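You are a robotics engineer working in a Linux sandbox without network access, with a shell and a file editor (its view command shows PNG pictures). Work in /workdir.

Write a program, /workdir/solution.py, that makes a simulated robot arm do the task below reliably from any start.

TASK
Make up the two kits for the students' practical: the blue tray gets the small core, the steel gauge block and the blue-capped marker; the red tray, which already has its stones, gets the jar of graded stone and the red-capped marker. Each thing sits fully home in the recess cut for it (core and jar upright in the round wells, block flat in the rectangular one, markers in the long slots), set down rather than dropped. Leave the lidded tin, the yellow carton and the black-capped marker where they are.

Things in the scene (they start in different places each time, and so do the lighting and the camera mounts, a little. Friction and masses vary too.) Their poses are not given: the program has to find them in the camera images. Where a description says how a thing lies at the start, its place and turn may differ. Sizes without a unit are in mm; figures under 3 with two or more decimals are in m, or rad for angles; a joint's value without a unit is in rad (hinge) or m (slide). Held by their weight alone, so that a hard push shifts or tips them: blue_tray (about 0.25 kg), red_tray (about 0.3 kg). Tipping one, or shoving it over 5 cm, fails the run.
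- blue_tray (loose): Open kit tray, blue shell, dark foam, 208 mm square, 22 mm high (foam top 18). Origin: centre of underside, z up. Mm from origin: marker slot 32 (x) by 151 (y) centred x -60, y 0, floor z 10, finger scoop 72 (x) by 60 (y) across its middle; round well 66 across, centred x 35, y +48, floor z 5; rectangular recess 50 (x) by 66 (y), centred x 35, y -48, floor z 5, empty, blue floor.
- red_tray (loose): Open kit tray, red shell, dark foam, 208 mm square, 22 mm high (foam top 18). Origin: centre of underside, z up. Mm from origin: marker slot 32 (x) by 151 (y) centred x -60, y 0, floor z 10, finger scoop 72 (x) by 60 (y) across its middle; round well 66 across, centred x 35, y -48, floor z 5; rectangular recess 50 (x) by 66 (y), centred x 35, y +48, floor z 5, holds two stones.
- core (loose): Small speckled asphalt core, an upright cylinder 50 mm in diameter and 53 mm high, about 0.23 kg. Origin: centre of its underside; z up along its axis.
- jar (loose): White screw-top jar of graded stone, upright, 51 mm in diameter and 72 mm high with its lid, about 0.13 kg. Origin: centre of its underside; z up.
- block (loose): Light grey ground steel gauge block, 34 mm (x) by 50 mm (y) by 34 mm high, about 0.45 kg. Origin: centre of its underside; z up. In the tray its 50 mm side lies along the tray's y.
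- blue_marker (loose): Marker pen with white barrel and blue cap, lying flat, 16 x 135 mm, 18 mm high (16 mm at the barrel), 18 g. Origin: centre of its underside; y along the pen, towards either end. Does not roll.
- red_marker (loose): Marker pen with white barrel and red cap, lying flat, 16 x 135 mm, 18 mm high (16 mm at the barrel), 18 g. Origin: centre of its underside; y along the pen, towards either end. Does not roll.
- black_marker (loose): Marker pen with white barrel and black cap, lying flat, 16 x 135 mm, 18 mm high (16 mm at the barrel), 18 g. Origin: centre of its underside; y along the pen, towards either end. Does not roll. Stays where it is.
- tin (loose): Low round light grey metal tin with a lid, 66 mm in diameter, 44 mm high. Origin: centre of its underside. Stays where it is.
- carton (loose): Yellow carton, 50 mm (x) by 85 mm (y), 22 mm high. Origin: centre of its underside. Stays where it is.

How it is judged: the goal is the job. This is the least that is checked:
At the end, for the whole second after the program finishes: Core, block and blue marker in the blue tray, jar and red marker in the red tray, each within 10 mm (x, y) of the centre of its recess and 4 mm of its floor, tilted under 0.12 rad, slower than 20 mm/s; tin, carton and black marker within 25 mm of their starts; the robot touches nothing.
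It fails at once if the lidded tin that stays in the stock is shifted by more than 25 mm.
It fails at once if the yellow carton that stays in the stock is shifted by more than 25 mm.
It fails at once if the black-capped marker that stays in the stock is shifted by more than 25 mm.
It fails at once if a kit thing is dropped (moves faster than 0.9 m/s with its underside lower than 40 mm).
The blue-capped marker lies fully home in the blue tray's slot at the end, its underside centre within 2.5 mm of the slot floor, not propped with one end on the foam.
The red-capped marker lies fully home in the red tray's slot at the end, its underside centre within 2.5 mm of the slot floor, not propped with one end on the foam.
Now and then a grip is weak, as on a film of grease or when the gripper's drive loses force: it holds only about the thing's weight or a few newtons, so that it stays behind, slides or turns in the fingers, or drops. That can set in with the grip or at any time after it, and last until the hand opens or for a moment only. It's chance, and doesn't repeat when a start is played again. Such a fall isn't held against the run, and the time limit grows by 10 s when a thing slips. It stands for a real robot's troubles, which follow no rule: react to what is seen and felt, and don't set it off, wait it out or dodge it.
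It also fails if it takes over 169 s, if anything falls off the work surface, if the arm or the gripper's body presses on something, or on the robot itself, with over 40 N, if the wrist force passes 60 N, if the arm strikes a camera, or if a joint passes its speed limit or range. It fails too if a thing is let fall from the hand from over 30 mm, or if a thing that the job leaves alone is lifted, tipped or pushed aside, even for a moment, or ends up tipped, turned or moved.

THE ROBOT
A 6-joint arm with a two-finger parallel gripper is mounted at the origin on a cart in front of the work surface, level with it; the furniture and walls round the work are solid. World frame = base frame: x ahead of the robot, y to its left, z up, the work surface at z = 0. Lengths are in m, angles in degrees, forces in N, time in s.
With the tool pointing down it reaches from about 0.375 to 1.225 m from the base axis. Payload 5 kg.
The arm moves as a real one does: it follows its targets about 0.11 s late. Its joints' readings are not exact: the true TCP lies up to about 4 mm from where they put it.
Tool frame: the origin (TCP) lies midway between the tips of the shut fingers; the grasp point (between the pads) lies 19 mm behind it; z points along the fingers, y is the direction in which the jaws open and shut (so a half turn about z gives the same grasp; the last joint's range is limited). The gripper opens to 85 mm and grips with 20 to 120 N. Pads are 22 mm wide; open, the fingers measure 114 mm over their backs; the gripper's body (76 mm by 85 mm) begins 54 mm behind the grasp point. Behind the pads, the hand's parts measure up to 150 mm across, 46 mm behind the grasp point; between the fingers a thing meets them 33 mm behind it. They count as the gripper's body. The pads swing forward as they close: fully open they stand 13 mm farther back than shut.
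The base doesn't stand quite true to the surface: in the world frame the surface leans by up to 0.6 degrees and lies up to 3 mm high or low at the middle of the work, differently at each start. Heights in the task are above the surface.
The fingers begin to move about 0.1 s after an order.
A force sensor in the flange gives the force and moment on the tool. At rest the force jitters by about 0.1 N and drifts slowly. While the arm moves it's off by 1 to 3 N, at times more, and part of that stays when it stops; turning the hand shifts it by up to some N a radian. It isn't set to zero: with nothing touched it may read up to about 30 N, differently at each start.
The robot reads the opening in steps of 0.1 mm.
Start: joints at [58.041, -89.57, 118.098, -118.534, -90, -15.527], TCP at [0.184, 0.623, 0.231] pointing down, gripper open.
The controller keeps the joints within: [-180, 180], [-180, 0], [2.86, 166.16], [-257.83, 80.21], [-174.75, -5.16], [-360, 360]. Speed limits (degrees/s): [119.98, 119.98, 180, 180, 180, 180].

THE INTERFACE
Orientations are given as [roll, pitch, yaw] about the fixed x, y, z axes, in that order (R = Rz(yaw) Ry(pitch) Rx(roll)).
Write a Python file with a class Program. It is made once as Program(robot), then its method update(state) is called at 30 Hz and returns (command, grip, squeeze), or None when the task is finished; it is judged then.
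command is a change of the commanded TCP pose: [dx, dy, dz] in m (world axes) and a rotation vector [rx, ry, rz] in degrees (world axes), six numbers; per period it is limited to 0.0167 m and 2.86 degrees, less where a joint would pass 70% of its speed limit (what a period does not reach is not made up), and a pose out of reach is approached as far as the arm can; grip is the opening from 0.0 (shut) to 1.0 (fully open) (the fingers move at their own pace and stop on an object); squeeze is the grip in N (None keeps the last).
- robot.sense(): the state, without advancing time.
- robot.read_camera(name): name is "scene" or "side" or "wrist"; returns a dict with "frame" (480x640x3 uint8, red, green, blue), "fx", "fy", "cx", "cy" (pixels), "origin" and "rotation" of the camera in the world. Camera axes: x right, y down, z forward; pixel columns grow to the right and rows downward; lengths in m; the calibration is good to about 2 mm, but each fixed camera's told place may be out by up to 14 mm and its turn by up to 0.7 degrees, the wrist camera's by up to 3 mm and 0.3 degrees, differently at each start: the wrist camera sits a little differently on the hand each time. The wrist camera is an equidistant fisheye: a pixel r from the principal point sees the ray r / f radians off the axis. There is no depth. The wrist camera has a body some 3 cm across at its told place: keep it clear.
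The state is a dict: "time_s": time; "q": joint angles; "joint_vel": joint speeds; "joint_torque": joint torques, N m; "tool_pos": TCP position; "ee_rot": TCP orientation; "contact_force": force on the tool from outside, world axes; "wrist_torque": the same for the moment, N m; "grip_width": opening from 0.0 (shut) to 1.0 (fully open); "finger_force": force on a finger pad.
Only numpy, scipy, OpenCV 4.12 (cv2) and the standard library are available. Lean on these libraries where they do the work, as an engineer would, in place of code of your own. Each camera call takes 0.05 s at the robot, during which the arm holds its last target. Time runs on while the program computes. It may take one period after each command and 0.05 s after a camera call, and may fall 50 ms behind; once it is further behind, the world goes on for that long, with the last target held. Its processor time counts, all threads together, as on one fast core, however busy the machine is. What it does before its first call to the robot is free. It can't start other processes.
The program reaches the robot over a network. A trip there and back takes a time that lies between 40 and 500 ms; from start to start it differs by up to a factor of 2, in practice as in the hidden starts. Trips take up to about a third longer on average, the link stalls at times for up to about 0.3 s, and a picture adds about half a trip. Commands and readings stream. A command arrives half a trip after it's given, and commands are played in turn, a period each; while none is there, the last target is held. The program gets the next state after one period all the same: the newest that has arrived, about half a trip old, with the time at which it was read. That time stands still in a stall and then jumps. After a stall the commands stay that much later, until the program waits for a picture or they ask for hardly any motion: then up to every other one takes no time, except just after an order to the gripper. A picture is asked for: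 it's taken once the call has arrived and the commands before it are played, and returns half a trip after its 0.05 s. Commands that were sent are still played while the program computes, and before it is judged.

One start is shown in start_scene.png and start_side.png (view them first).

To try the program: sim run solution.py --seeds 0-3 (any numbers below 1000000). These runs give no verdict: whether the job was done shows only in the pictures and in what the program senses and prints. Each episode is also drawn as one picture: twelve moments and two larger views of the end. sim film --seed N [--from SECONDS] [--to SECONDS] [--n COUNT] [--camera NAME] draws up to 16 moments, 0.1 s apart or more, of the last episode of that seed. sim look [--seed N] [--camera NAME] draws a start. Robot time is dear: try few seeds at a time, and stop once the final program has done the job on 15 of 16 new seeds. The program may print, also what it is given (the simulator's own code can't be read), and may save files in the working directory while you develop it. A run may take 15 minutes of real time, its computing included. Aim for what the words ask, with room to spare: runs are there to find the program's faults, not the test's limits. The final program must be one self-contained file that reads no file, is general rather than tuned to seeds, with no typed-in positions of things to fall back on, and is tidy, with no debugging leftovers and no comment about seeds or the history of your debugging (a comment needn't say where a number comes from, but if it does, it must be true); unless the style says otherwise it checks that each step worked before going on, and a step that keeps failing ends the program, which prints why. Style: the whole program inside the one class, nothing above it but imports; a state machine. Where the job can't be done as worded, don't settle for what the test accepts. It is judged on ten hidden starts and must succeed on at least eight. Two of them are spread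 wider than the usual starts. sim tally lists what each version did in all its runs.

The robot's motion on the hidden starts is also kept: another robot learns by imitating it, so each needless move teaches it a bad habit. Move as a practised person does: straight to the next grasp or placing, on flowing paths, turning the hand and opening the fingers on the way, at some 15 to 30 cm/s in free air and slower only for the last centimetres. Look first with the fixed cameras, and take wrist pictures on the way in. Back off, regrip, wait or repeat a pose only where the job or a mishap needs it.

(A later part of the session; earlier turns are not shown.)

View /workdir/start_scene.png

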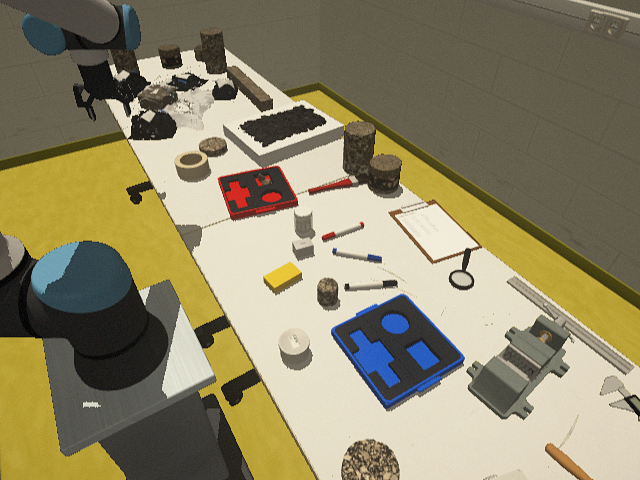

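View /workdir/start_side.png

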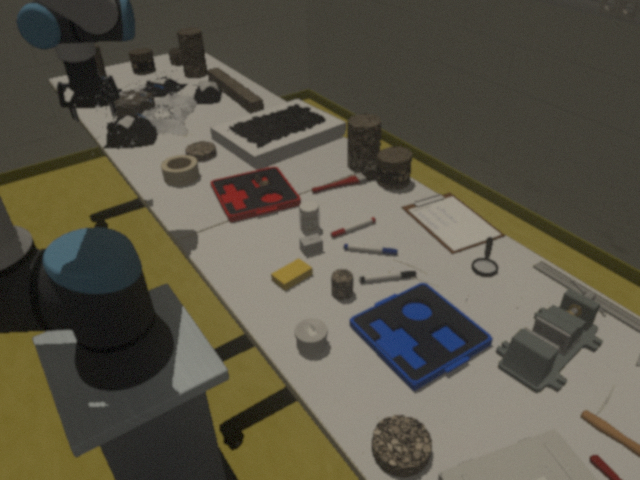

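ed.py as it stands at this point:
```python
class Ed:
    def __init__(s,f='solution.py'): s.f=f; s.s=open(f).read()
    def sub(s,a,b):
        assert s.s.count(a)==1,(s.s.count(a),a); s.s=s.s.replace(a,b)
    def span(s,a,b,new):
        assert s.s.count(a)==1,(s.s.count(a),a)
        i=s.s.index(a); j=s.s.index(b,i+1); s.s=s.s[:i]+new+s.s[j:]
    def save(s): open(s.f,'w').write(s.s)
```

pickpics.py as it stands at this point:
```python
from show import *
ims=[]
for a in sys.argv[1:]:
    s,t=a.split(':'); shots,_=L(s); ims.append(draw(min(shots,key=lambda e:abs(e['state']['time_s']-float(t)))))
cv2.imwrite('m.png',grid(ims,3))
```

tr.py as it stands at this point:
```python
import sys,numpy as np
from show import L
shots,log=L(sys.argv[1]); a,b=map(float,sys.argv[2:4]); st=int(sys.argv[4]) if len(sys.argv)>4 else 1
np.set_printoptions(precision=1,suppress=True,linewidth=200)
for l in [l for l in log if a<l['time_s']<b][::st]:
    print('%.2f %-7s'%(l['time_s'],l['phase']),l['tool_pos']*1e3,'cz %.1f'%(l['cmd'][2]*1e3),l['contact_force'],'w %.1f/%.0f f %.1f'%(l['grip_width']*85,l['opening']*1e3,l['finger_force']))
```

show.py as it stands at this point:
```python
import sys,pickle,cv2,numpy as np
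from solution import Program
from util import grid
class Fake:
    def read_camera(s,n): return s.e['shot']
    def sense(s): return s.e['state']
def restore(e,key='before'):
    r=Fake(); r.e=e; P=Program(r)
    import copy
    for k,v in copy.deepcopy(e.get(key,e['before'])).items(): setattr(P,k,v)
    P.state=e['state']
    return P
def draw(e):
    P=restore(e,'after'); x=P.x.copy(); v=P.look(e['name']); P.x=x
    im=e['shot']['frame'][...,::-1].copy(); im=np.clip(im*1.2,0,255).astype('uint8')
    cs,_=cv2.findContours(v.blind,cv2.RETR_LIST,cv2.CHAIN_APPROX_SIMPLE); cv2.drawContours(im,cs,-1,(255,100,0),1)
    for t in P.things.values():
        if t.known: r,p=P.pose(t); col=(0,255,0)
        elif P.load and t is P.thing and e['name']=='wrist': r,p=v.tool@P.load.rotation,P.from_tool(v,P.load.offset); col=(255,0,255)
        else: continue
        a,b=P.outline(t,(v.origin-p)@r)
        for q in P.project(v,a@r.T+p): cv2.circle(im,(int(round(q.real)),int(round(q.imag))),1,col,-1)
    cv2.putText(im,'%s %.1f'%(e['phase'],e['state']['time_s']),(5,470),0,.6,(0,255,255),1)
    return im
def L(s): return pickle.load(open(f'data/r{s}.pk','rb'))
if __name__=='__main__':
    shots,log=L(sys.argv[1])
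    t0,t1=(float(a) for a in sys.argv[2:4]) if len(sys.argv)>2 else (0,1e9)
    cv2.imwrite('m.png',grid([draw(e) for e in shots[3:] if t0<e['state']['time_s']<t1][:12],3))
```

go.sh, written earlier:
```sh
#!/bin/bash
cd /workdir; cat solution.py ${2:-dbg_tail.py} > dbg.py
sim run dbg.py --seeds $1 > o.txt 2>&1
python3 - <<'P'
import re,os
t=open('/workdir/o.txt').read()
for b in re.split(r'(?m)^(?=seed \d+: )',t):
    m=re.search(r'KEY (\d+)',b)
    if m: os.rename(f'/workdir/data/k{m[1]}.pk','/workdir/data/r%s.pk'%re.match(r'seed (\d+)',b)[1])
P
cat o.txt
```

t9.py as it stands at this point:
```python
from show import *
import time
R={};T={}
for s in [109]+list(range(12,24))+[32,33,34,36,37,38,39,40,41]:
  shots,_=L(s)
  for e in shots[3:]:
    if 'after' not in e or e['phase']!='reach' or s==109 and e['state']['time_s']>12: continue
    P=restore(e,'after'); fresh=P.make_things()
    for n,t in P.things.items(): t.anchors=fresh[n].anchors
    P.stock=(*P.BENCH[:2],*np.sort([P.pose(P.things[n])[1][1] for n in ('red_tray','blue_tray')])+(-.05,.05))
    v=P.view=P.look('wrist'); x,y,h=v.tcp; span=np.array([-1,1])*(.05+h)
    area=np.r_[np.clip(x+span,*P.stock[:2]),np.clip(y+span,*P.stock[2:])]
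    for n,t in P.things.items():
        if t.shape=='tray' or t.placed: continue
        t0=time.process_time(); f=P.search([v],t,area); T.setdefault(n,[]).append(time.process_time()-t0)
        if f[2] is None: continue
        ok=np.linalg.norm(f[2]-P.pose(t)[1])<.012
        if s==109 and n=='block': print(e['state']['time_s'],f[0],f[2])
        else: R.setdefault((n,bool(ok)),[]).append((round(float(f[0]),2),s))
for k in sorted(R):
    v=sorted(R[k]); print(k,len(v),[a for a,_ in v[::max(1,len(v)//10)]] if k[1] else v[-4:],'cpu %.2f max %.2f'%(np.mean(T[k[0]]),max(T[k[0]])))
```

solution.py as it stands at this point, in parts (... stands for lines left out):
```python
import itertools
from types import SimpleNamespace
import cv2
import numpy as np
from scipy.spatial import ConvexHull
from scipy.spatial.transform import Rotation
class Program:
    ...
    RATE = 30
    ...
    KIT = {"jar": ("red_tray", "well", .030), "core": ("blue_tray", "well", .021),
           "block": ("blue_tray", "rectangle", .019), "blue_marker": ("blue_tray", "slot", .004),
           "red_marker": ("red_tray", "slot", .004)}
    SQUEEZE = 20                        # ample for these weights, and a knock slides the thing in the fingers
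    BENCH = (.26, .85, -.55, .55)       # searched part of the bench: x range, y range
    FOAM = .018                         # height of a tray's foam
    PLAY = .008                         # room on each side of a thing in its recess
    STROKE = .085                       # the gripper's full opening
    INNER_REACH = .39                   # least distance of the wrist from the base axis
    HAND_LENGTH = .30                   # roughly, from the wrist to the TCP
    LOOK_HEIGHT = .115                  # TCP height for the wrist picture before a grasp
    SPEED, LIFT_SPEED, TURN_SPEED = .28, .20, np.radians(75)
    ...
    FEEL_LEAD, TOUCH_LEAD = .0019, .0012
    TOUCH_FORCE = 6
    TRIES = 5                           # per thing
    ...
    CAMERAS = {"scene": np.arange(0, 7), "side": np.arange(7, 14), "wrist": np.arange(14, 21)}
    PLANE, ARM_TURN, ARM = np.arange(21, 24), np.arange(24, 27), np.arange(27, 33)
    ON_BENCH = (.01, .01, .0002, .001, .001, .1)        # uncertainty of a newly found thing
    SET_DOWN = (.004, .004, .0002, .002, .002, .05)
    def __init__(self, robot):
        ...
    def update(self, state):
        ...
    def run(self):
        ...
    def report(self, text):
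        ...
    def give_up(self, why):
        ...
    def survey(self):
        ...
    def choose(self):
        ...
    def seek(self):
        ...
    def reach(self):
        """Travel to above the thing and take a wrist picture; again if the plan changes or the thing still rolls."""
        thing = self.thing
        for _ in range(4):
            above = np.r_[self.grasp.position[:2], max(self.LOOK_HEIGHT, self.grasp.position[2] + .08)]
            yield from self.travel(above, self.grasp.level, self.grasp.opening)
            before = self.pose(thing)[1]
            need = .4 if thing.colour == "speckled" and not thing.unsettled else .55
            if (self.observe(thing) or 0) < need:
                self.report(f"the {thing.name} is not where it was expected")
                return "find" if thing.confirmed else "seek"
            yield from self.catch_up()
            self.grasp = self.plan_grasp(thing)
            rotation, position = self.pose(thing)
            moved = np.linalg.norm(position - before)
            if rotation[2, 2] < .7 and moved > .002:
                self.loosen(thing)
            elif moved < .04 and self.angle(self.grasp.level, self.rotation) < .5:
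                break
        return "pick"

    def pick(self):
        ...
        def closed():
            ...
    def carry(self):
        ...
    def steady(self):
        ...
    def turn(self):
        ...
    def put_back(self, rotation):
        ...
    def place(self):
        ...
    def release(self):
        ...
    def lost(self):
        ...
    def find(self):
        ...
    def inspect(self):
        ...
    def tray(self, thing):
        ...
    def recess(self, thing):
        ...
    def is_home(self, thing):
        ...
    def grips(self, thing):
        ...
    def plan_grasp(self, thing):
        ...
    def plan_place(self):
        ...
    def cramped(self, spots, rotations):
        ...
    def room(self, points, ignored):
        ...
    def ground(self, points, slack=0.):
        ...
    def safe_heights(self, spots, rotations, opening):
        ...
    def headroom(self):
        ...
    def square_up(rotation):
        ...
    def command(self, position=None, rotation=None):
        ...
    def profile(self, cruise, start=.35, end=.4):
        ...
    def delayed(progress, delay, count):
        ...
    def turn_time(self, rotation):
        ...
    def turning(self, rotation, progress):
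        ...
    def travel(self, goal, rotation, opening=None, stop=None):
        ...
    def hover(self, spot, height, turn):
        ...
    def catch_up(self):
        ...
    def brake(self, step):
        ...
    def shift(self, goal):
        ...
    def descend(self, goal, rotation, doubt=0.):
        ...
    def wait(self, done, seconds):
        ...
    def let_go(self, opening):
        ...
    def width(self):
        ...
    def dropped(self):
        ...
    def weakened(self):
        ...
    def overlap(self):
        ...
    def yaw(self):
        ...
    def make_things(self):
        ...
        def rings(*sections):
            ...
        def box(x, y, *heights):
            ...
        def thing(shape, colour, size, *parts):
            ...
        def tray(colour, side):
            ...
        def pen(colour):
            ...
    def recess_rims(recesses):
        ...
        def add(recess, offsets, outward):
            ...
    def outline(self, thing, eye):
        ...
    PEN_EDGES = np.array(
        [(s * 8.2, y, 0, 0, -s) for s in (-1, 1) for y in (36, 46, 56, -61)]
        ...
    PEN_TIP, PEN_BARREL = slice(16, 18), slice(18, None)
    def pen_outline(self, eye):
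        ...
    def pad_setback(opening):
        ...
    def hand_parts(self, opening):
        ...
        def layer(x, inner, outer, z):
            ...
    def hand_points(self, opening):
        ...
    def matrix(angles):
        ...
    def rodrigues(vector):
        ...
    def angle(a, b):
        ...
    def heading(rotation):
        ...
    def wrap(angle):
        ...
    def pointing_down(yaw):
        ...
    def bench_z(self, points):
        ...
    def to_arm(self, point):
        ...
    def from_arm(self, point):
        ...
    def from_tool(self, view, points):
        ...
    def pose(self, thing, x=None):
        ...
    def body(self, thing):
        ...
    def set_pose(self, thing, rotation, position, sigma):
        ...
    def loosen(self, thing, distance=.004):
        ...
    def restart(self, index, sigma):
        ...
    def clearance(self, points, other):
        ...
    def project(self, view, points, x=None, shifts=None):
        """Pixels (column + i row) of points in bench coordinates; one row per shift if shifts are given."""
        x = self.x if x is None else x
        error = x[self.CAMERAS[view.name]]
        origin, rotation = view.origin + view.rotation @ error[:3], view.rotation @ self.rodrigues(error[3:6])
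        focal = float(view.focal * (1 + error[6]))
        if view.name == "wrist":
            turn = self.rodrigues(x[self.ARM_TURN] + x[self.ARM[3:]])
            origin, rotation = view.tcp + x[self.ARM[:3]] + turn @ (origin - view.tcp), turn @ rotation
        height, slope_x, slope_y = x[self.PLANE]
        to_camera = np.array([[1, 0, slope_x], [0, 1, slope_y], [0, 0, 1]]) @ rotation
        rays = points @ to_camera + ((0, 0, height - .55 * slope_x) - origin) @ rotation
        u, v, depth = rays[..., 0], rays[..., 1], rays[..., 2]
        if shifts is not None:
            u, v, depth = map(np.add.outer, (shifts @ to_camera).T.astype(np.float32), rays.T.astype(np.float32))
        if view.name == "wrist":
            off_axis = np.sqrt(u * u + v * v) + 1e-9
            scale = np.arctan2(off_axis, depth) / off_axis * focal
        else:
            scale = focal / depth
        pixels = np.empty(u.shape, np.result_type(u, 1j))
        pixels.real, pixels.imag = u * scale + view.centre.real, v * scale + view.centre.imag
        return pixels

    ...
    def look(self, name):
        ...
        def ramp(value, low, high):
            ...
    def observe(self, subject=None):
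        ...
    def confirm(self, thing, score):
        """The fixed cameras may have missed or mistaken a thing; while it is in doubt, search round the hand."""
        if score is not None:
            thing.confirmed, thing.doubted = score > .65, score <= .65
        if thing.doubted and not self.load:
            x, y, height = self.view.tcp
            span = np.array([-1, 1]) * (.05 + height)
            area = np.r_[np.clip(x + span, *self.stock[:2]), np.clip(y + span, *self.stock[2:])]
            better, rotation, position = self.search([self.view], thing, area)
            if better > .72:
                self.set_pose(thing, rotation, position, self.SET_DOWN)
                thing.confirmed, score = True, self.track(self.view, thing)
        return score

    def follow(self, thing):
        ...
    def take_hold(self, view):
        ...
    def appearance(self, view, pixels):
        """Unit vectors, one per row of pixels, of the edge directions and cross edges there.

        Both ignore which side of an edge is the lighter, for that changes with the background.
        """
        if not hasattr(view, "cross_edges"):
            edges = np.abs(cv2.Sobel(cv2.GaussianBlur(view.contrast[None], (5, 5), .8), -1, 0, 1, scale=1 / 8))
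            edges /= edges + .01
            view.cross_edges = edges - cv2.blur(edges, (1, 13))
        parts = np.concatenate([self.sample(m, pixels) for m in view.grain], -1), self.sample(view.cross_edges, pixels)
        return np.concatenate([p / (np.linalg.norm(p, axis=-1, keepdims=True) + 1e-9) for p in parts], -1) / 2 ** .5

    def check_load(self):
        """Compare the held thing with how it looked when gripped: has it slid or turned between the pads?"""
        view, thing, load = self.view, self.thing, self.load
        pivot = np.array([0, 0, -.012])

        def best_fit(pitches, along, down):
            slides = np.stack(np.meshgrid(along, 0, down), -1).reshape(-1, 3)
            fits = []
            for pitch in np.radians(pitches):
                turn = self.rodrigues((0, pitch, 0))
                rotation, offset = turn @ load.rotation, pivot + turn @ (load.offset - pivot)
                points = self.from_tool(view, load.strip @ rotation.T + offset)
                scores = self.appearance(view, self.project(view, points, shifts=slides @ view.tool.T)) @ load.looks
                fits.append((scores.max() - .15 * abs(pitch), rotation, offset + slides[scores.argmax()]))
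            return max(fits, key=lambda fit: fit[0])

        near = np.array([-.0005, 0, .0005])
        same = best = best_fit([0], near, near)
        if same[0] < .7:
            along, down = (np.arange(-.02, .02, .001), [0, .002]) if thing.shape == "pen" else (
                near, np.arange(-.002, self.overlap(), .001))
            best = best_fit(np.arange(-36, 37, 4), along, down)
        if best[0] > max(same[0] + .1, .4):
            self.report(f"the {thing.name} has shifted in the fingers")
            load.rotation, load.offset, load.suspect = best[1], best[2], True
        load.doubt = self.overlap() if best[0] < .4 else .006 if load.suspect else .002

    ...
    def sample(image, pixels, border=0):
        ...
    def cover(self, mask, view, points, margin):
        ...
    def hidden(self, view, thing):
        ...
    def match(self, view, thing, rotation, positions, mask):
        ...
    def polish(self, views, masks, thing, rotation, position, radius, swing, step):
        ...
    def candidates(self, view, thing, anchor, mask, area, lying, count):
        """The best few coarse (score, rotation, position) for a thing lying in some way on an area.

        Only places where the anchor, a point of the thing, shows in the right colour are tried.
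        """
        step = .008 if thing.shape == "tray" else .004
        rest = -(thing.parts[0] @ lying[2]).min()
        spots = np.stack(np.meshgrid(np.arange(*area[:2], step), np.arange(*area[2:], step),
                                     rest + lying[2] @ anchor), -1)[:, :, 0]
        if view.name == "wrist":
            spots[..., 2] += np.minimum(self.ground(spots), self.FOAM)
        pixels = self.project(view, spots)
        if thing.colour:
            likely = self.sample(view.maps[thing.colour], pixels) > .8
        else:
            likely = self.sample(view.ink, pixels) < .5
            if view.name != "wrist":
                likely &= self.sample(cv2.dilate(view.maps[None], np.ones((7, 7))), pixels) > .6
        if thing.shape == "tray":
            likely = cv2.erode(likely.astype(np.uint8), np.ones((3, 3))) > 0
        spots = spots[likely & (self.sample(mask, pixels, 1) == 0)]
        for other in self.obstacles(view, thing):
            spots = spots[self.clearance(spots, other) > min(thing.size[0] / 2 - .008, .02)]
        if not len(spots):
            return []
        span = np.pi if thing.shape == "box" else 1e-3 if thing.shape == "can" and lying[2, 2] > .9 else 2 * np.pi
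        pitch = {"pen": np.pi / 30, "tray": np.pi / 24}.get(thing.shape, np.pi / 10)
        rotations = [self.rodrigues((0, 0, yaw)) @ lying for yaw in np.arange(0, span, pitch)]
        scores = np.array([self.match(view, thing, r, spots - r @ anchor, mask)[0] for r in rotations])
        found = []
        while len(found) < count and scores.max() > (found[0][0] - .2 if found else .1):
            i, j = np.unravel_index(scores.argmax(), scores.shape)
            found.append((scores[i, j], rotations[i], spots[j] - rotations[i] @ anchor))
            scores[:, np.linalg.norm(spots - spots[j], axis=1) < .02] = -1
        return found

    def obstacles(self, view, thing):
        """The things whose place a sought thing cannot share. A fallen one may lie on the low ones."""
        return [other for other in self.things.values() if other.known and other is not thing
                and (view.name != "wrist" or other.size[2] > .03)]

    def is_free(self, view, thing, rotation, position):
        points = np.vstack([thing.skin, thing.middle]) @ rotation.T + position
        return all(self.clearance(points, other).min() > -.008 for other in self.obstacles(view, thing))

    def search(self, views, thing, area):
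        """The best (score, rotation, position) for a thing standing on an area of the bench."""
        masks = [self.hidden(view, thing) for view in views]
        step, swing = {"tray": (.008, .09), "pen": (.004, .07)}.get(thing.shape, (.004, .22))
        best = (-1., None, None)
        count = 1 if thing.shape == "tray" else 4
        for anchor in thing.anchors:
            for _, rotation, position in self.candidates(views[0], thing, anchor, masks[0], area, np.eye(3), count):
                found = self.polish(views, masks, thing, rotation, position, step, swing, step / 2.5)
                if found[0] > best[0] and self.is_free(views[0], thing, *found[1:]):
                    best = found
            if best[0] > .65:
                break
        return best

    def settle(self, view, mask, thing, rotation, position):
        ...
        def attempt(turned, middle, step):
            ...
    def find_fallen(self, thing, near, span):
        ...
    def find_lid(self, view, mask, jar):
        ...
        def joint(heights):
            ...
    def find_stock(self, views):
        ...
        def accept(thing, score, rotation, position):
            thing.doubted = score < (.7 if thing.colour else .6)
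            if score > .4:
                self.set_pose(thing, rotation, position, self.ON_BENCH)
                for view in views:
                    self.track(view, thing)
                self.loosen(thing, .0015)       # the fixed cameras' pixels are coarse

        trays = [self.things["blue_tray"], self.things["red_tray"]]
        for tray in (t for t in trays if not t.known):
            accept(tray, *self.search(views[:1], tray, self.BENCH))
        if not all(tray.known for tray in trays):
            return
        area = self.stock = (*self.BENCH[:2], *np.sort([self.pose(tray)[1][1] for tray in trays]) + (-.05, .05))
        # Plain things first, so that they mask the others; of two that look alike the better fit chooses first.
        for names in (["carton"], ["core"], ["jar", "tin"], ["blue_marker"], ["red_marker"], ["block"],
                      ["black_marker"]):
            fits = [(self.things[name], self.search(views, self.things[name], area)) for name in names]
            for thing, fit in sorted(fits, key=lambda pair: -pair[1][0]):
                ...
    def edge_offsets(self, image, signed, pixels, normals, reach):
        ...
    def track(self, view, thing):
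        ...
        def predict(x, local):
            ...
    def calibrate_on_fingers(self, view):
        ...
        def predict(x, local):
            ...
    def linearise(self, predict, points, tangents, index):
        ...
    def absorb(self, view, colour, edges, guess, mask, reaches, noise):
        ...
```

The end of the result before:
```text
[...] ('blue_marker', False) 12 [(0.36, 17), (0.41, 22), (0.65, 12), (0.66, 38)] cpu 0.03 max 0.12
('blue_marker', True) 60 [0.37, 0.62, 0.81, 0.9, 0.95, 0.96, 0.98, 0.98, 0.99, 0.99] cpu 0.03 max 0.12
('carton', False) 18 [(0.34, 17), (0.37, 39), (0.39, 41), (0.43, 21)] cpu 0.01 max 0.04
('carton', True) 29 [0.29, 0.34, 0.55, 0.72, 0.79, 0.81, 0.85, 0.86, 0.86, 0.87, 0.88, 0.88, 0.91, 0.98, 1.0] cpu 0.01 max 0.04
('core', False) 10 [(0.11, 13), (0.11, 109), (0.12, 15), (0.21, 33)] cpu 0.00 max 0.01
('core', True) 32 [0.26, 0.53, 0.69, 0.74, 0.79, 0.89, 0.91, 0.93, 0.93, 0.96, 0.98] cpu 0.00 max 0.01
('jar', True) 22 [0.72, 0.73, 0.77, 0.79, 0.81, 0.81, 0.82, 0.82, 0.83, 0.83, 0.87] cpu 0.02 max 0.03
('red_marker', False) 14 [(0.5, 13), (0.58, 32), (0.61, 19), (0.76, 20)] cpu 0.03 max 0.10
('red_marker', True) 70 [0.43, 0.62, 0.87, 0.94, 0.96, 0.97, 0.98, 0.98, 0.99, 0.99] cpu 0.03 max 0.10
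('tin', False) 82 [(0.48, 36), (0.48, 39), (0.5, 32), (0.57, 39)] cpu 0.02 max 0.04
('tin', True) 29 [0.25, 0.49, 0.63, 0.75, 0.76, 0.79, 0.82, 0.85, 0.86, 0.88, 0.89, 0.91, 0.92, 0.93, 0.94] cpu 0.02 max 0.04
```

```bash
cd /workdir && export OMP_NUM_THREADS=1 OPENBLAS_NUM_THREADS=1; cat > e.py <<'E'
from ed import Ed
e=Ed()
e.span('''    def obstacles(''','''    def search(''','''    def obstacles(self, thing):
        """The things whose place a sought thing cannot share. One that has strayed may lie on the low ones."""
        return [other for other in self.things.values() if other.known and other is not thing
                and (not thing.confirmed or other.size[2] > .03)]

    def is_free(self, thing, rotation, position):
        points = np.vstack([thing.skin, thing.middle]) @ rotation.T + position
        return all(self.clearance(points, other).min() > -.008 for other in self.obstacles(thing))

''')
e.s=e.s.replace("self.obstacles(view, thing)","self.obstacles(thing)").replace("self.is_free(views[0], thing","self.is_free(thing")
e.sub('''        if view.name == "wrist":
            spots[..., 2] +=''','''        if thing.confirmed:
            spots[..., 2] +=''')
e.save()
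E
python3 e.py; sed -i 's/t.anchors=fresh\[n\].anchors$/t.anchors=fresh[n].anchors; t.confirmed=False/; s/append((round(float(f\[0\]),2),s))/append((round(float(f[0]),2),s)); (not ok and f[0]>.68) and print(s,e["state"]["time_s"],n,f[0],f[2],P.pose(t)[1])/' t9.py; python3 t9.py; awk 'length>120{print FILENAME": "FNR": "length}' solution.py
```

```text
4.0167 0.8930034637451172 [0.49449668 0.11280176 0.        ]
10.55 0.3859473204938695 [ 6.06303203e-01 -9.90535061e-02  3.46944695e-18]
12 30.85 black_marker 0.7299671769142151 [6.26748856e-01 1.33711779e-01 1.73472348e-18] [6.47931046e-01 1.43432624e-01 7.85024220e-06]
14 4.2417 black_marker 0.8352449536323547 [0.64767348 0.19112872 0.        ] [ 7.39103851e-01 -1.06041176e-02 -2.46574361e-06]
15 3.875 black_marker 0.7569929957389832 [0.71001596 0.12102959 0.        ] [7.32640298e-01 1.20917855e-01 1.70497819e-07]
16 15.25 black_marker 0.7136368155479431 [ 7.08331435e-01 -8.41181015e-02  5.20417043e-18] [ 6.35216894e-01 -1.60762848e-01  1.29597892e-05]
16 29.0333 black_marker 0.8161710500717163 [ 7.10218436e-01 -8.17897615e-02  5.20417043e-18] [ 6.33910206e-01 -1.60612337e-01  2.71818902e-05]
20 11.7583 red_marker 0.7564308643341064 [7.12091327e-01 6.20436714e-03 1.73472348e-18] [6.94118492e-01 2.57153061e-02 8.98980304e-06]
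20 32.7583 black_marker 0.8149199485778809 [0.86534496 0.05126659 0.        ] [ 5.80976846e-01  1.39218591e-01 -1.65097365e-05]
22 12.1417 black_marker 0.7320777177810669 [ 0.64165442 -0.07611592  0.        ] [ 6.61204397e-01 -6.41766620e-02 -4.06308394e-07]
23 19.925 black_marker 0.7178301215171814 [ 6.33630155e-01 -9.46359635e-02  1.73472348e-18] [ 6.55371747e-01 -8.59563551e-02 -5.34005439e-06]
34 4.2667 black_marker 0.736422061920166 [0.66992565 0.05852495 0.        ] [ 6.93034555e-01  5.56405794e-02 -4.01888457e-06]
37 4.075 black_marker 0.7567873001098633 [0.64422021 0.19371982 0.        ] [ 6.68073857e-01  1.94728418e-01 -1.52168938e-05]
39 4.4667 black_marker 0.7147461771965027 [ 0.61882371 -0.13787601  0.        ] [ 6.42364652e-01 -1.43020406e-01  1.98984402e-05]
40 12.5833 black_marker 0.7349904775619507 [ 0.6284552  -0.11034178  0.        ] [ 6.51738510e-01 -1.08131887e-01 -9.09670344e-06]
('black_marker', False) 66 [(0.76, 37), (0.81, 20), (0.82, 16), (0.84, 14)] cpu 0.08 max 0.52
('black_marker', True) 40 [0.54, 0.69, 0.87, 0.95, 0.96, 0.97, 0.98, 0.98, 0.99, 0.99] cpu 0.08 max 0.52
('block', False) 28 [(0.52, 17), (0.52, 39), (0.53, 39), (0.57, 23)] cpu 0.17 max 0.23
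('block', True) 38 [0.52, 0.57, 0.79, 0.81, 0.82, 0.83, 0.86, 0.86, 0.87, 0.88, 0.89, 0.9, 0.92] cpu 0.17 max 0.23
('blue_marker', False) 11 [(0.35, 17), (0.36, 17), (0.38, 22), (0.66, 38)] cpu 0.03 max 0.10
('blue_marker', True) 61 [0.37, 0.62, 0.81, 0.9, 0.95, 0.96, 0.98, 0.98, 0.99, 0.99, 1.0] cpu 0.03 max 0.10
('carton', False) 18 [(0.34, 17), (0.37, 39), (0.39, 41), (0.43, 21)] cpu 0.01 max 0.05
('carton', True) 29 [0.29, 0.34, 0.55, 0.72, 0.79, 0.81, 0.85, 0.86, 0.86, 0.87, 0.88, 0.88, 0.91, 0.98, 1.0] cpu 0.01 max 0.05
('core', False) 2 [(0.09, 19), (0.23, 33)] cpu 0.00 max 0.01
('core', True) 32 [0.2, 0.61, 0.69, 0.74, 0.79, 0.89, 0.91, 0.93, 0.93, 0.96, 0.98] cpu 0.00 max 0.01
('jar', True) 22 [0.72, 0.73, 0.77, 0.79, 0.81, 0.82, 0.82, 0.82, 0.83, 0.83, 0.87] cpu 0.02 max 0.03
('red_marker', False) 14 [(0.5, 13), (0.58, 32), (0.61, 19), (0.76, 20)] cpu 0.03 max 0.11
('red_marker', True) 70 [0.43, 0.62, 0.87, 0.94, 0.96, 0.97, 0.98, 0.98, 0.99, 0.99] cpu 0.03 max 0.11
('tin', False) 82 [(0.48, 36), (0.5, 32), (0.51, 39), (0.57, 39)] cpu 0.02 max 0.03
('tin', True) 29 [0.25, 0.49, 0.63, 0.75, 0.76, 0.81, 0.82, 0.84, 0.86, 0.88, 0.89, 0.91, 0.92, 0.92, 0.94] cpu 0.02 max 0.03
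```

```bash
cd /workdir && cat > e.py <<'E'
from ed import Ed
e=Ed()
e.sub('''            if better > .72:
''','''            if better > {"dark": .87, None: .7}.get(thing.colour, .75):     # dark handles look much like a black cap
''')
e.save()
E
python3 e.py; awk 'length>120{print FILENAME": "FNR": "length}' solution.py; ./go.sh 109,35 | grep -v "load \[\|early"
cat dbg_tail.py > hide.py; cat >> hide.py <<'P'

Dbg=Program
class Program(Dbg):
    def find_stock(s,views):
        Dbg.find_stock(s,views)
        j=s.things['jar']; s.set_pose(j,np.eye(3),np.array([.76,-.25,0]),s.ON_BENCH); j.doubted=False
        for n in ('block','blue_marker'): s.things[n].known=False; s.things[n].doubted=True
P
./go.sh 42 hide.py | grep -v "load \[\|early"
```

```text
seed 109: ran (52.12 s, 1.31 s of it while the program computed)
  peaks (forces smoothed over 0.04 s; joint_speed as a share of its limit): {'wrist_N': 27.29, 'joint_speed': 0.41}
  printed:
       4.1 s    see blue_m:0.98/12.4 red_ma:0.97/6.4 block:0.89/0.9 jar:0.81/2.3
       7.7 s    see black_:0.99/4.0 red_tr:0.90/5.8
       9.0 s  the jar is set down
      10.8 s    see carton:0.88/2.8 red_ma:0.99/1.1 tin:0.87/1.1 core:0.85/2.3
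      14.7 s    see blue_t:0.90/1.4
      14.7 s  the core has shifted in the fingers
      16.6 s  the core is set down
      17.7 s    see blue_t:0.89/0.1
      17.7 s    fallen True up [-0.  0.  1.] at [576. 382.   5.] cpu 0.08
      17.7 s  the core is home
      19.3 s    see blue_t:0.88/0.5 block:0.92/0.5
      22.5 s    see core:0.91/0.7 blue_t:0.97/0.9
      23.8 s  the block is set down
      25.4 s    see blue_t:0.97/0.3 carton:0.89/0.4 red_ma:0.98/0.2 block:0.85/0.7 blue_m:0.99/0.1
      28.7 s    see block:0.95/0.8 blue_t:1.02/0.2
      30.3 s  the blue_marker is set down
      32.5 s    see carton:0.89/0.4 black_:0.98/0.7 red_ma:0.99/0.1
      34.1 s    WEAK 8.9
      34.6 s  the grip on the red_marker has weakened
      38.5 s    see carton:0.88/0.2 red_ma:0.98/0.8
      41.4 s    see carton:0.89/0.2 black_:0.98/0.2 red_ma:0.98/0.4
      44.4 s    see carton:0.93/0.1 black_:0.96/0.1 red_ma:0.99/0.1
      48.0 s    see jar:0.80/6.3 red_tr:1.08/0.5
      49.6 s  the red_marker is set down
      50.7 s    see red_tr:0.98/0.3 carton:0.83/0.1 red_ma:0.76/0.4 jar:0.91/0.3
      50.7 s  both kits are made up
        jar [-1.2 -1.4 -0. ] True
        core [ 0.3 -0.9  0.1] True
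        block [0.9 0.4 0. ] True
        blue_marker [ 0.1  0.1 -0. ] True
        red_marker [-0.2  0.  -0. ] True
       wrist [-2.3  0.3  1.8 -2.2 -2.7 -0.1  0.2] plane [ 2.7 -2.5 -7.1  4.   2.3 -5.1]
    KEY 89780
seed 35: ran (44.85 s, 1.13 s of it while the program computed)
  peaks (forces smoothed over 0.04 s; joint_speed as a share of its limit): {'wrist_N': 25.89, 'joint_speed': 0.37}
  printed:
       4.4 s    see red_tr:0.83/7.6 blue_m:0.99/8.2 red_ma:1.00/2.9 core:0.96/5.3 jar:0.78/5.7
       7.7 s    see red_tr:0.97/3.1
      10.0 s  the jar is set down
      11.0 s    see red_tr:0.86/0.4 red_ma:1.01/0.3
      11.0 s    fallen True up [-0. -0.  1.] at [454. 295.   5.] cpu 0.10
      11.0 s  the jar is home
      12.3 s    see red_tr:0.95/0.1 blue_m:0.97/0.2 red_ma:0.99/0.1 jar:0.87/0.1 core:0.96/0.3
      15.9 s    see carton:0.80/0.9 tin:0.93/0.9 black_:0.99/2.1 blue_t:0.93/0.5
      17.4 s  the core is set down
      19.2 s    see blue_m:0.98/0.2 black_:0.98/0.7 block:0.88/1.3
      21.1 s    WEAK 0.0
      21.3 s  the block slipped out of the fingers
      22.0 s    see blue_m:0.97/0.1 black_:0.98/0.2 block:0.84/0.4
      25.6 s    see core:0.78/0.9 blue_t:1.00/0.5
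      27.1 s  the block is set down
      29.2 s    see red_ma:0.96/0.2 blue_m:0.98/0.3
      32.8 s    see core:0.91/0.0 blue_t:1.05/0.4
      34.5 s  the blue_marker is set down
      36.9 s    see red_tr:0.94/0.1 jar:0.90/0.1 red_ma:0.98/0.1
      40.5 s    see red_tr:0.98/0.2
      42.3 s  the red_marker is set down
      43.4 s    see red_tr:0.99/0.1 red_ma:0.78/0.7
      43.4 s  both kits are made up
        jar [ 0.5  0.6 -0.1] True
        core [-0.  -0.3 -0. ] True
        block [ 0.6 -0.3  0. ] True
        blue_marker [ 0.2 -0.1 -0. ] True
        red_marker [ 0.  -0.7 -0. ] True
       wrist [-0.4 -1.4 -1.3  0.2 -1.4  1.3 -0.2] plane [  0.3  -5.1   4.6   1.6   0.6 -10.6]
    KEY 71438
seed 35 drawn, picture: /workdir/pics/film_82_35.png
seed 109 drawn, picture: /workdir/pics/film_82_109.png
2 run
seed 42: ran (59.14 s, 2.12 s of it while the program computed)
  peaks (forces smoothed over 0.04 s; joint_speed as a share of its limit): {'wrist_N': 33.33, 'joint_speed': 0.53}
  printed:
       5.3 s    see red_tr:0.79/3.0 red_ma:0.95/5.7 jar:0.56/40.3
       6.0 s    see red_ma:0.95/0.5 jar:0.56/0.9
       7.7 s  the grip on the jar is 1 mm wide
      10.1 s    see blue_t:0.90/2.5 blue_m:0.80/0.2 red_ma:0.94/1.4 core:0.63/2.3 jar:0.82/0.6 tin:0.92/0.2 block:0.88/1.2 black_:0.98/2.9
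      11.3 s    see blue_t:0.90/0.1 blue_m:0.91/0.3 tin:0.83/0.2 black_:0.99/0.1 jar:0.86/0.1
      14.9 s    see carton:0.79/1.6 red_tr:0.87/0.5
      16.8 s  the jar is set down
      18.7 s    see blue_m:0.96/0.5 red_ma:0.96/0.3 tin:0.89/0.2 block:0.84/0.1 core:0.77/0.4
      22.3 s    see blue_t:0.92/0.8
      23.7 s  the core is set down
      26.1 s    see blue_m:0.91/0.1 red_ma:0.96/0.4 tin:0.89/0.1 block:0.89/0.3
      29.4 s    see core:0.73/1.4 blue_t:0.97/0.2
      29.4 s  the block has shifted in the fingers
      31.3 s  the block is set down
      32.3 s    see blue_t:0.87/0.1 core:0.75/0.1
      32.3 s    fallen True up [0. 0. 1.] at [503. 241.   5.] cpu 0.06
      32.3 s  the block is home
      33.7 s    see blue_t:0.93/0.1 red_ma:0.96/0.1 tin:0.89/0.0 block:0.94/0.1 blue_m:0.85/0.1
      37.0 s    see core:0.79/0.1 blue_t:1.02/0.1
      37.0 s  the blue_marker has shifted in the fingers
      40.0 s  the blue_marker is set down
      41.2 s    see blue_t:0.94/0.1 core:0.75/0.0 block:0.96/0.1
      41.2 s    fallen True up [-0. -0.  1.] at [411. 290.  18.] cpu 0.35
      41.2 s  the blue_marker is found
      42.1 s    see blue_t:1.06/0.1 core:0.75/0.0 block:0.94/0.1 black_:0.96/0.0 blue_m:0.76/0.4
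      45.7 s    see core:0.77/0.1 blue_t:0.95/0.0
      47.0 s    see core:0.77/0.0 blue_t:0.99/0.0
      48.3 s  the blue_marker is set down
      49.4 s    see blue_t:0.97/0.0 core:0.74/0.0
      49.4 s    fallen True up [ 0. -0.  1.] at [411. 290.  10.] cpu 0.31
      49.4 s  the blue_marker is home
      51.9 s    see tin:0.91/0.0 black_:0.94/0.1 red_ma:0.95/0.1
      55.1 s    see red_tr:0.88/0.8
      56.6 s  the red_marker is set down
      57.7 s    see red_tr:0.88/0.4 carton:0.63/0.5 red_ma:0.71/2.2
      57.7 s  both kits are made up
        jar [ 1.3  0.2 -0. ] True
        core [ 0.7  0.2 -0.1] True
        block [0.5 1.4 0. ] True
        blue_marker [ 2.2 -2.1 -0. ] True
        red_marker [-1.9  0.2 -0. ] True
       wrist [ 1.6 -0.8  0.4 -1.1 -1.7  0.7 -0.3] plane [  3.   -2.    6.4   2.1   2.3 -11. ]
    KEY 95206
seed 42 drawn, picture: /workdir/pics/film_83_42.png
1 run
```

```bash
cd /workdir && export OMP_NUM_THREADS=1; sed -n '/37.0 s/,/49.4 s/p' o.txt; python3 pickpics.py 42:35.2 42:37 42:41.2 42:42.1 42:47 42:49.4; python3 tr.py 42 37 40.3 5
```

View /workdir/m.png

```text
      37.0 s    see core:0.79/0.1 blue_t:1.02/0.1
      37.0 s  the blue_marker has shifted in the fingers
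      37.0 s    load [ 8.3  0.  -0.6] doubt 6
      39.7 s    early -2.1
      40.0 s  the blue_marker is set down
      41.2 s    see blue_t:0.94/0.1 core:0.75/0.0 block:0.96/0.1
      41.2 s    fallen True up [-0. -0.  1.] at [411. 290.  18.] cpu 0.35
      41.2 s  the blue_marker is found
      42.1 s    see blue_t:1.06/0.1 core:0.75/0.0 block:0.94/0.1 black_:0.96/0.0 blue_m:0.76/0.4
      45.7 s    see core:0.77/0.1 blue_t:0.95/0.0
      45.7 s    load [0. 0. 0.] doubt 2
      46.4 s  the blue_marker touched down 7 mm early
      46.4 s    early 7.1
      47.0 s    see core:0.77/0.0 blue_t:0.99/0.0
      47.0 s    load [0. 0. 0.] doubt 6
      48.1 s    early 4.8
      48.3 s  the blue_marker is set down
      49.4 s    see blue_t:0.97/0.0 core:0.74/0.0
37.08 place   [409.3 291.1  54.1] cz 54.1 [-6.  -5.5  1.3] w 15.7/0 f 21.5
37.24 place   [409.3 291.1  54. ] cz 54.1 [-5.7 -6.   1.9] w 15.7/0 f 21.5
37.41 place   [409.2 290.   54. ] cz 54.1 [-6.4 -6.2  2.1] w 15.7/0 f 21.5
37.58 place   [409.1 288.2  54. ] cz 53.2 [-6.4 -5.9  1.3] w 15.7/0 f 21.5
37.74 place   [408.9 286.4  53.6] cz 37.9 [-6.  -6.6  2.9] w 15.7/0 f 21.5
37.91 place   [409.  285.2  43.1] cz 27.5 [-6.9 -6.   2. ] w 15.7/0 f 21.5
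38.08 place   [408.7 284.8  30.2] cz 27.5 [-6.  -7.3  5.5] w 15.7/0 f 21.9
38.24 place   [409.  284.7  27.8] cz 25.9 [-6.3 -7.6  6.7] w 15.7/0 f 22.0
38.41 place   [409.1 284.7  26.5] cz 24.6 [-6.1 -7.5  6.7] w 15.7/0 f 22.1
38.58 place   [409.1 284.8  25.3] cz 23.4 [-6.3 -8.   6.4] w 15.7/0 f 22.2
38.74 place   [409.1 284.8  24. ] cz 22.1 [-5.5 -7.6  7. ] w 15.7/0 f 22.2
38.91 place   [409.1 284.8  22.7] cz 20.8 [-6.  -7.5  6.7] w 15.7/0 f 22.2
39.08 place   [409.1 284.8  21.5] cz 20.1 [-6.2 -8.1  6.5] w 15.7/0 f 22.4
39.24 place   [409.1 284.7  20.4] cz 19.2 [-5.4 -7.8  6.4] w 15.7/0 f 22.4
39.41 place   [409.1 284.7  19.7] cz 18.5 [-5.3 -8.1  6.9] w 15.7/0 f 22.5
39.58 place   [409.1 284.7  18.9] cz 17.7 [-5.8 -8.2  6.1] w 15.7/0 f 22.4
39.74 release [409.2 284.8  18.3] cz 18.7 [-9.4 -8.4 18.4] w 15.7/26 f 23.9
39.91 release [409.3 284.9  18.6] cz 18.7 [-5.2 -6.7  5.2] w 15.7/26 f 22.4
40.08 find    [408.8 284.7  18.7] cz 23.9 [-6.2 -6.6  2. ] w 25.7/26 f 0.0
40.24 find    [408.6 284.6  21.2] cz 52.7 [-6.5 -6.3  0. ] w 25.7/85 f 0.0
```

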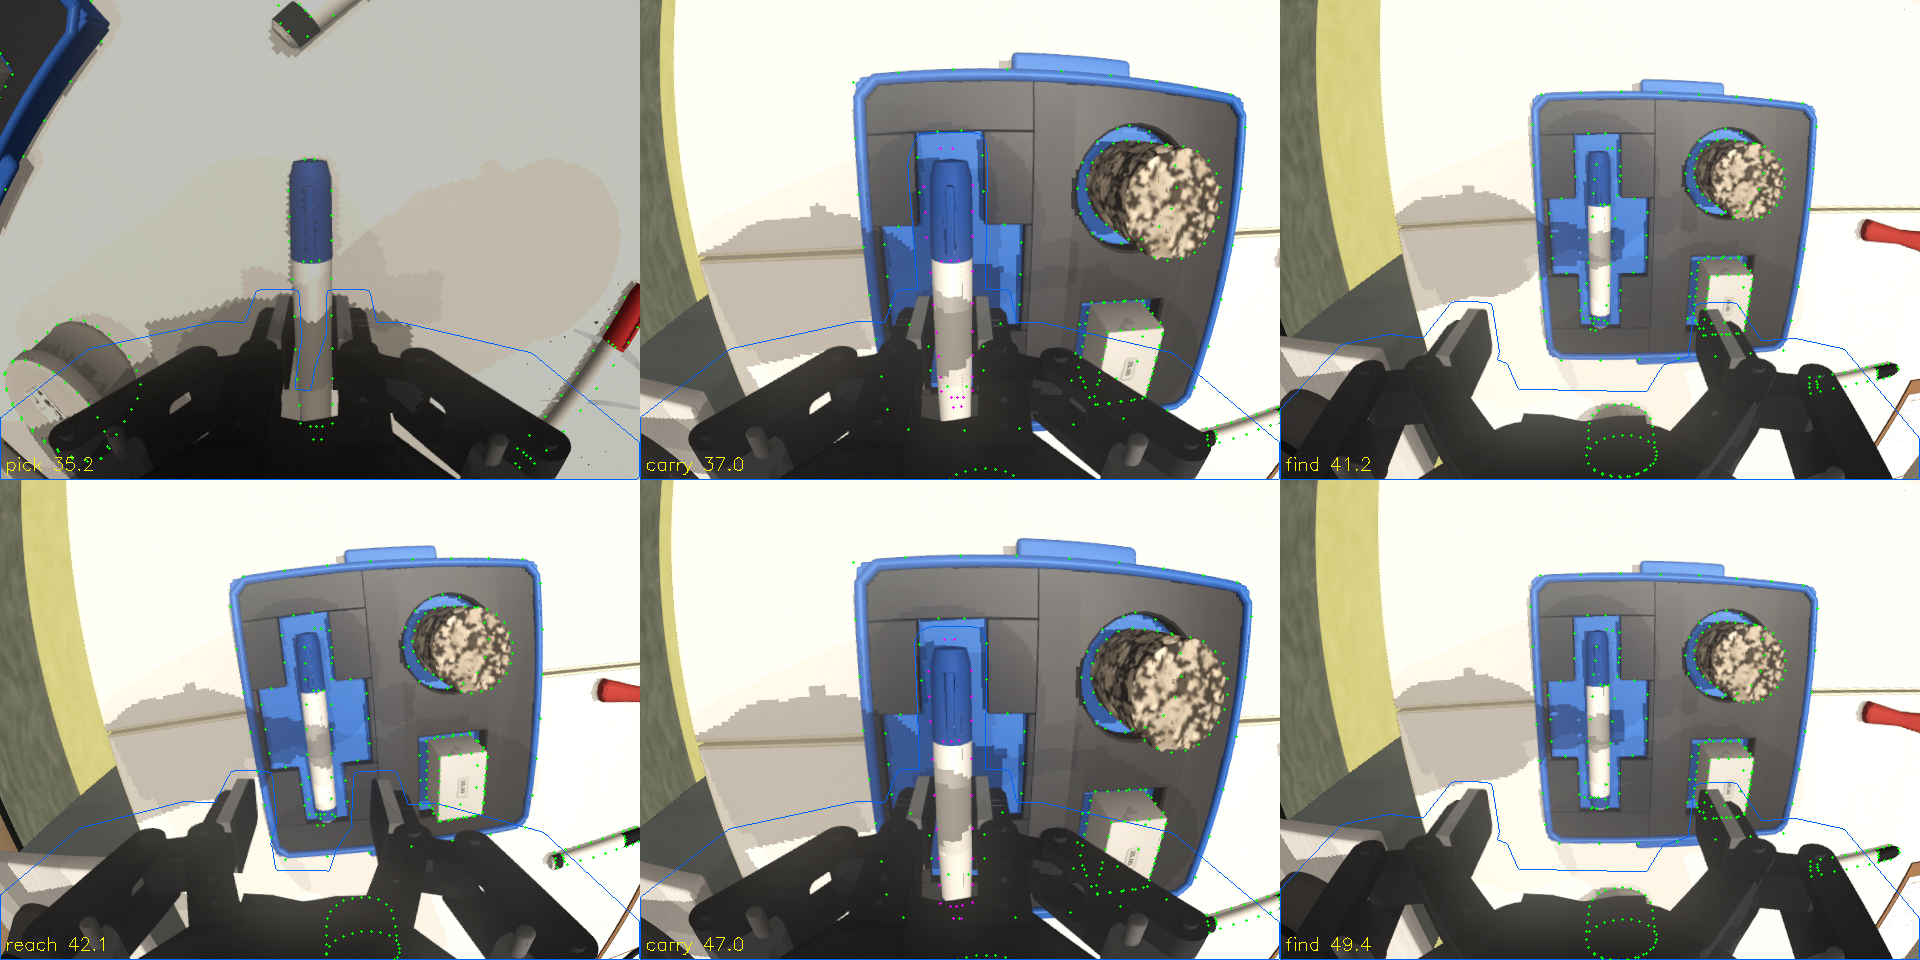

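```bash
cd /workdir && export OMP_NUM_THREADS=1 OPENBLAS_NUM_THREADS=1; cat > t10.py <<'P'
from show import *
import solution,re,sys
src=open('solution.py').read().replace("        if best[0] > max(same[0] + .1, .4):","        self.fit=same[0],best[0],np.round((best[2]-load.offset)*1e3,1),round(np.degrees(self.angle(best[1],load.rotation)))\n        if best[0] > max(same[0] + .1, .4):").replace("if same[0] < .7:","if True:")
ns={}; exec(src,ns); import show; show.Program=ns['Program']
out=[]
for s in list(range(12,25))+list(range(32,43))+[109]:
    shots,_=L(s); pick=None
    for e in shots[3:]:
        t=e['before']['thing']
        if t.shape!='pen': continue
        if e['phase']=='pick': pick=e
        elif e['phase'] in('carry','steady') and pick and e['before']['load']:
            P=restore(pick); v=P.look('wrist'); P.state=e['state']; P.take_hold(v); ld=P.load
            Q=restore(e,'after'); x=Q.x.copy(); Q.load=ld; Q.view=Q.look('wrist'); Q.x=x; Q.report=lambda t:None; Q.check_load(); out.append((round(float(Q.fit[0]),2),round(float(Q.fit[1]),2),s,t.name,round(e['state']['time_s'],1),Q.fit[2],Q.fit[3]))
out.sort(key=lambda o:o[0])
print([o[0] for o in out])
for o in out:
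    if o[1]>o[0]+.04 or o[0]<.45: print(o)
P
python3 t10.py
cat > e.py <<'E'
from ed import Ed
e=Ed()
e.span('''        def best_fit(''','''            fits = []''','''        near = np.array([-.0005, 0, .0005])

        def best_fit(pitches, down):
            slides = np.stack(np.meshgrid(near, 0, down), -1).reshape(-1, 3)
''')
e.span('''        near = np.array([-.0005, 0, .0005])
        same''','''        if best[0] > max(same''','''        same = best = best_fit([0], near)
        if same[0] < .7:
            best = best_fit(np.arange(-36, 37, 2 if thing.shape == "pen" else 4),
                            np.arange(-.002, .004 if thing.shape == "pen" else self.overlap(), .001))
''')
e.sub('''        pivot = np.array([0, 0, -.012])

        near''','''        pivot = np.array([0, 0, -.012])
        near''')
e.sub('''            need = .4 if thing.colour == "speckled" and not thing.unsettled else .55
''','''            need = .62 if thing.colour != "speckled" else .55 if thing.unsettled else .45
''')
e.save()
E
python3 e.py; echo; python3 t10.py
```

```text
[0.39, 0.47, 0.48, 0.5, 0.51, 0.52, 0.55, 0.55, 0.56, 0.57, 0.57, 0.58, 0.58, 0.61, 0.62, 0.63, 0.64, 0.65, 0.66, 0.66, 0.67, 0.67, 0.68, 0.68, 0.69, 0.7, 0.7, 0.71, 0.73, 0.73, 0.73, 0.75, 0.78, 0.8, 0.8, 0.82, 0.84, 0.85, 0.87]
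(0.39, 0.51, 42, 'blue_marker', 37.0, array([ 8.3,  0. , -0.6]), 16)
(0.58, 0.63, 19, 'red_marker', 35.0, array([3.2, 0. , 1.9]), 8)

[0.39, 0.47, 0.48, 0.5, 0.51, 0.52, 0.55, 0.55, 0.56, 0.57, 0.57, 0.58, 0.58, 0.61, 0.62, 0.63, 0.64, 0.65, 0.66, 0.66, 0.67, 0.67, 0.68, 0.68, 0.69, 0.7, 0.7, 0.71, 0.73, 0.73, 0.73, 0.75, 0.78, 0.8, 0.8, 0.82, 0.84, 0.85, 0.87]
(0.39, 0.46, 42, 'blue_marker', 37.0, array([1.6, 0. , 1. ]), 4)
(0.48, 0.54, 23, 'red_marker', 39.8, array([2.1, 0. , 2.9]), 6)
(0.52, 0.57, 32, 'red_marker', 37.3, array([-0.,  0., -0.]), 2)
(0.58, 0.63, 19, 'red_marker', 35.0, array([-2.7,  0. , -2.2]), 8)
```

```bash
cd /workdir && export OMP_NUM_THREADS=1 OPENBLAS_NUM_THREADS=1; cp solution.py v12.py; cat > e.py <<'E'
from ed import Ed
e=Ed()
e.sub('''            edges = np.abs(cv2.Sobel(cv2.GaussianBlur(view.contrast[None], (5, 5), .8), -1, 0, 1, scale=1 / 8))
''','''            # A marker's colour is less upset by shadows than its brightness.
            image = view.maps[self.thing.colour] / 3 if self.thing.shape == "pen" else view.contrast[None]
            edges = np.abs(cv2.Sobel(cv2.GaussianBlur(image, (5, 5), .8), -1, 0, 1, scale=1 / 8))
''')
e.save()
E
python3 e.py; python3 t10.py
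```

```text
[0.52, 0.67, 0.7, 0.71, 0.72, 0.72, 0.73, 0.75, 0.76, 0.77, 0.77, 0.78, 0.79, 0.8, 0.8, 0.81, 0.81, 0.81, 0.82, 0.83, 0.84, 0.84, 0.84, 0.85, 0.85, 0.85, 0.86, 0.87, 0.87, 0.87, 0.88, 0.89, 0.9, 0.91, 0.92, 0.92, 0.92, 0.93, 0.93]
(0.52, 0.8, 42, 'blue_marker', 47.0, array([ 1.2,  0. , -2. ]), 4)
(0.72, 0.83, 32, 'red_marker', 36.7, array([0.5, 0. , 2. ]), 0)
(0.72, 0.82, 32, 'red_marker', 37.3, array([-0.5,  0. ,  2. ]), 2)
```

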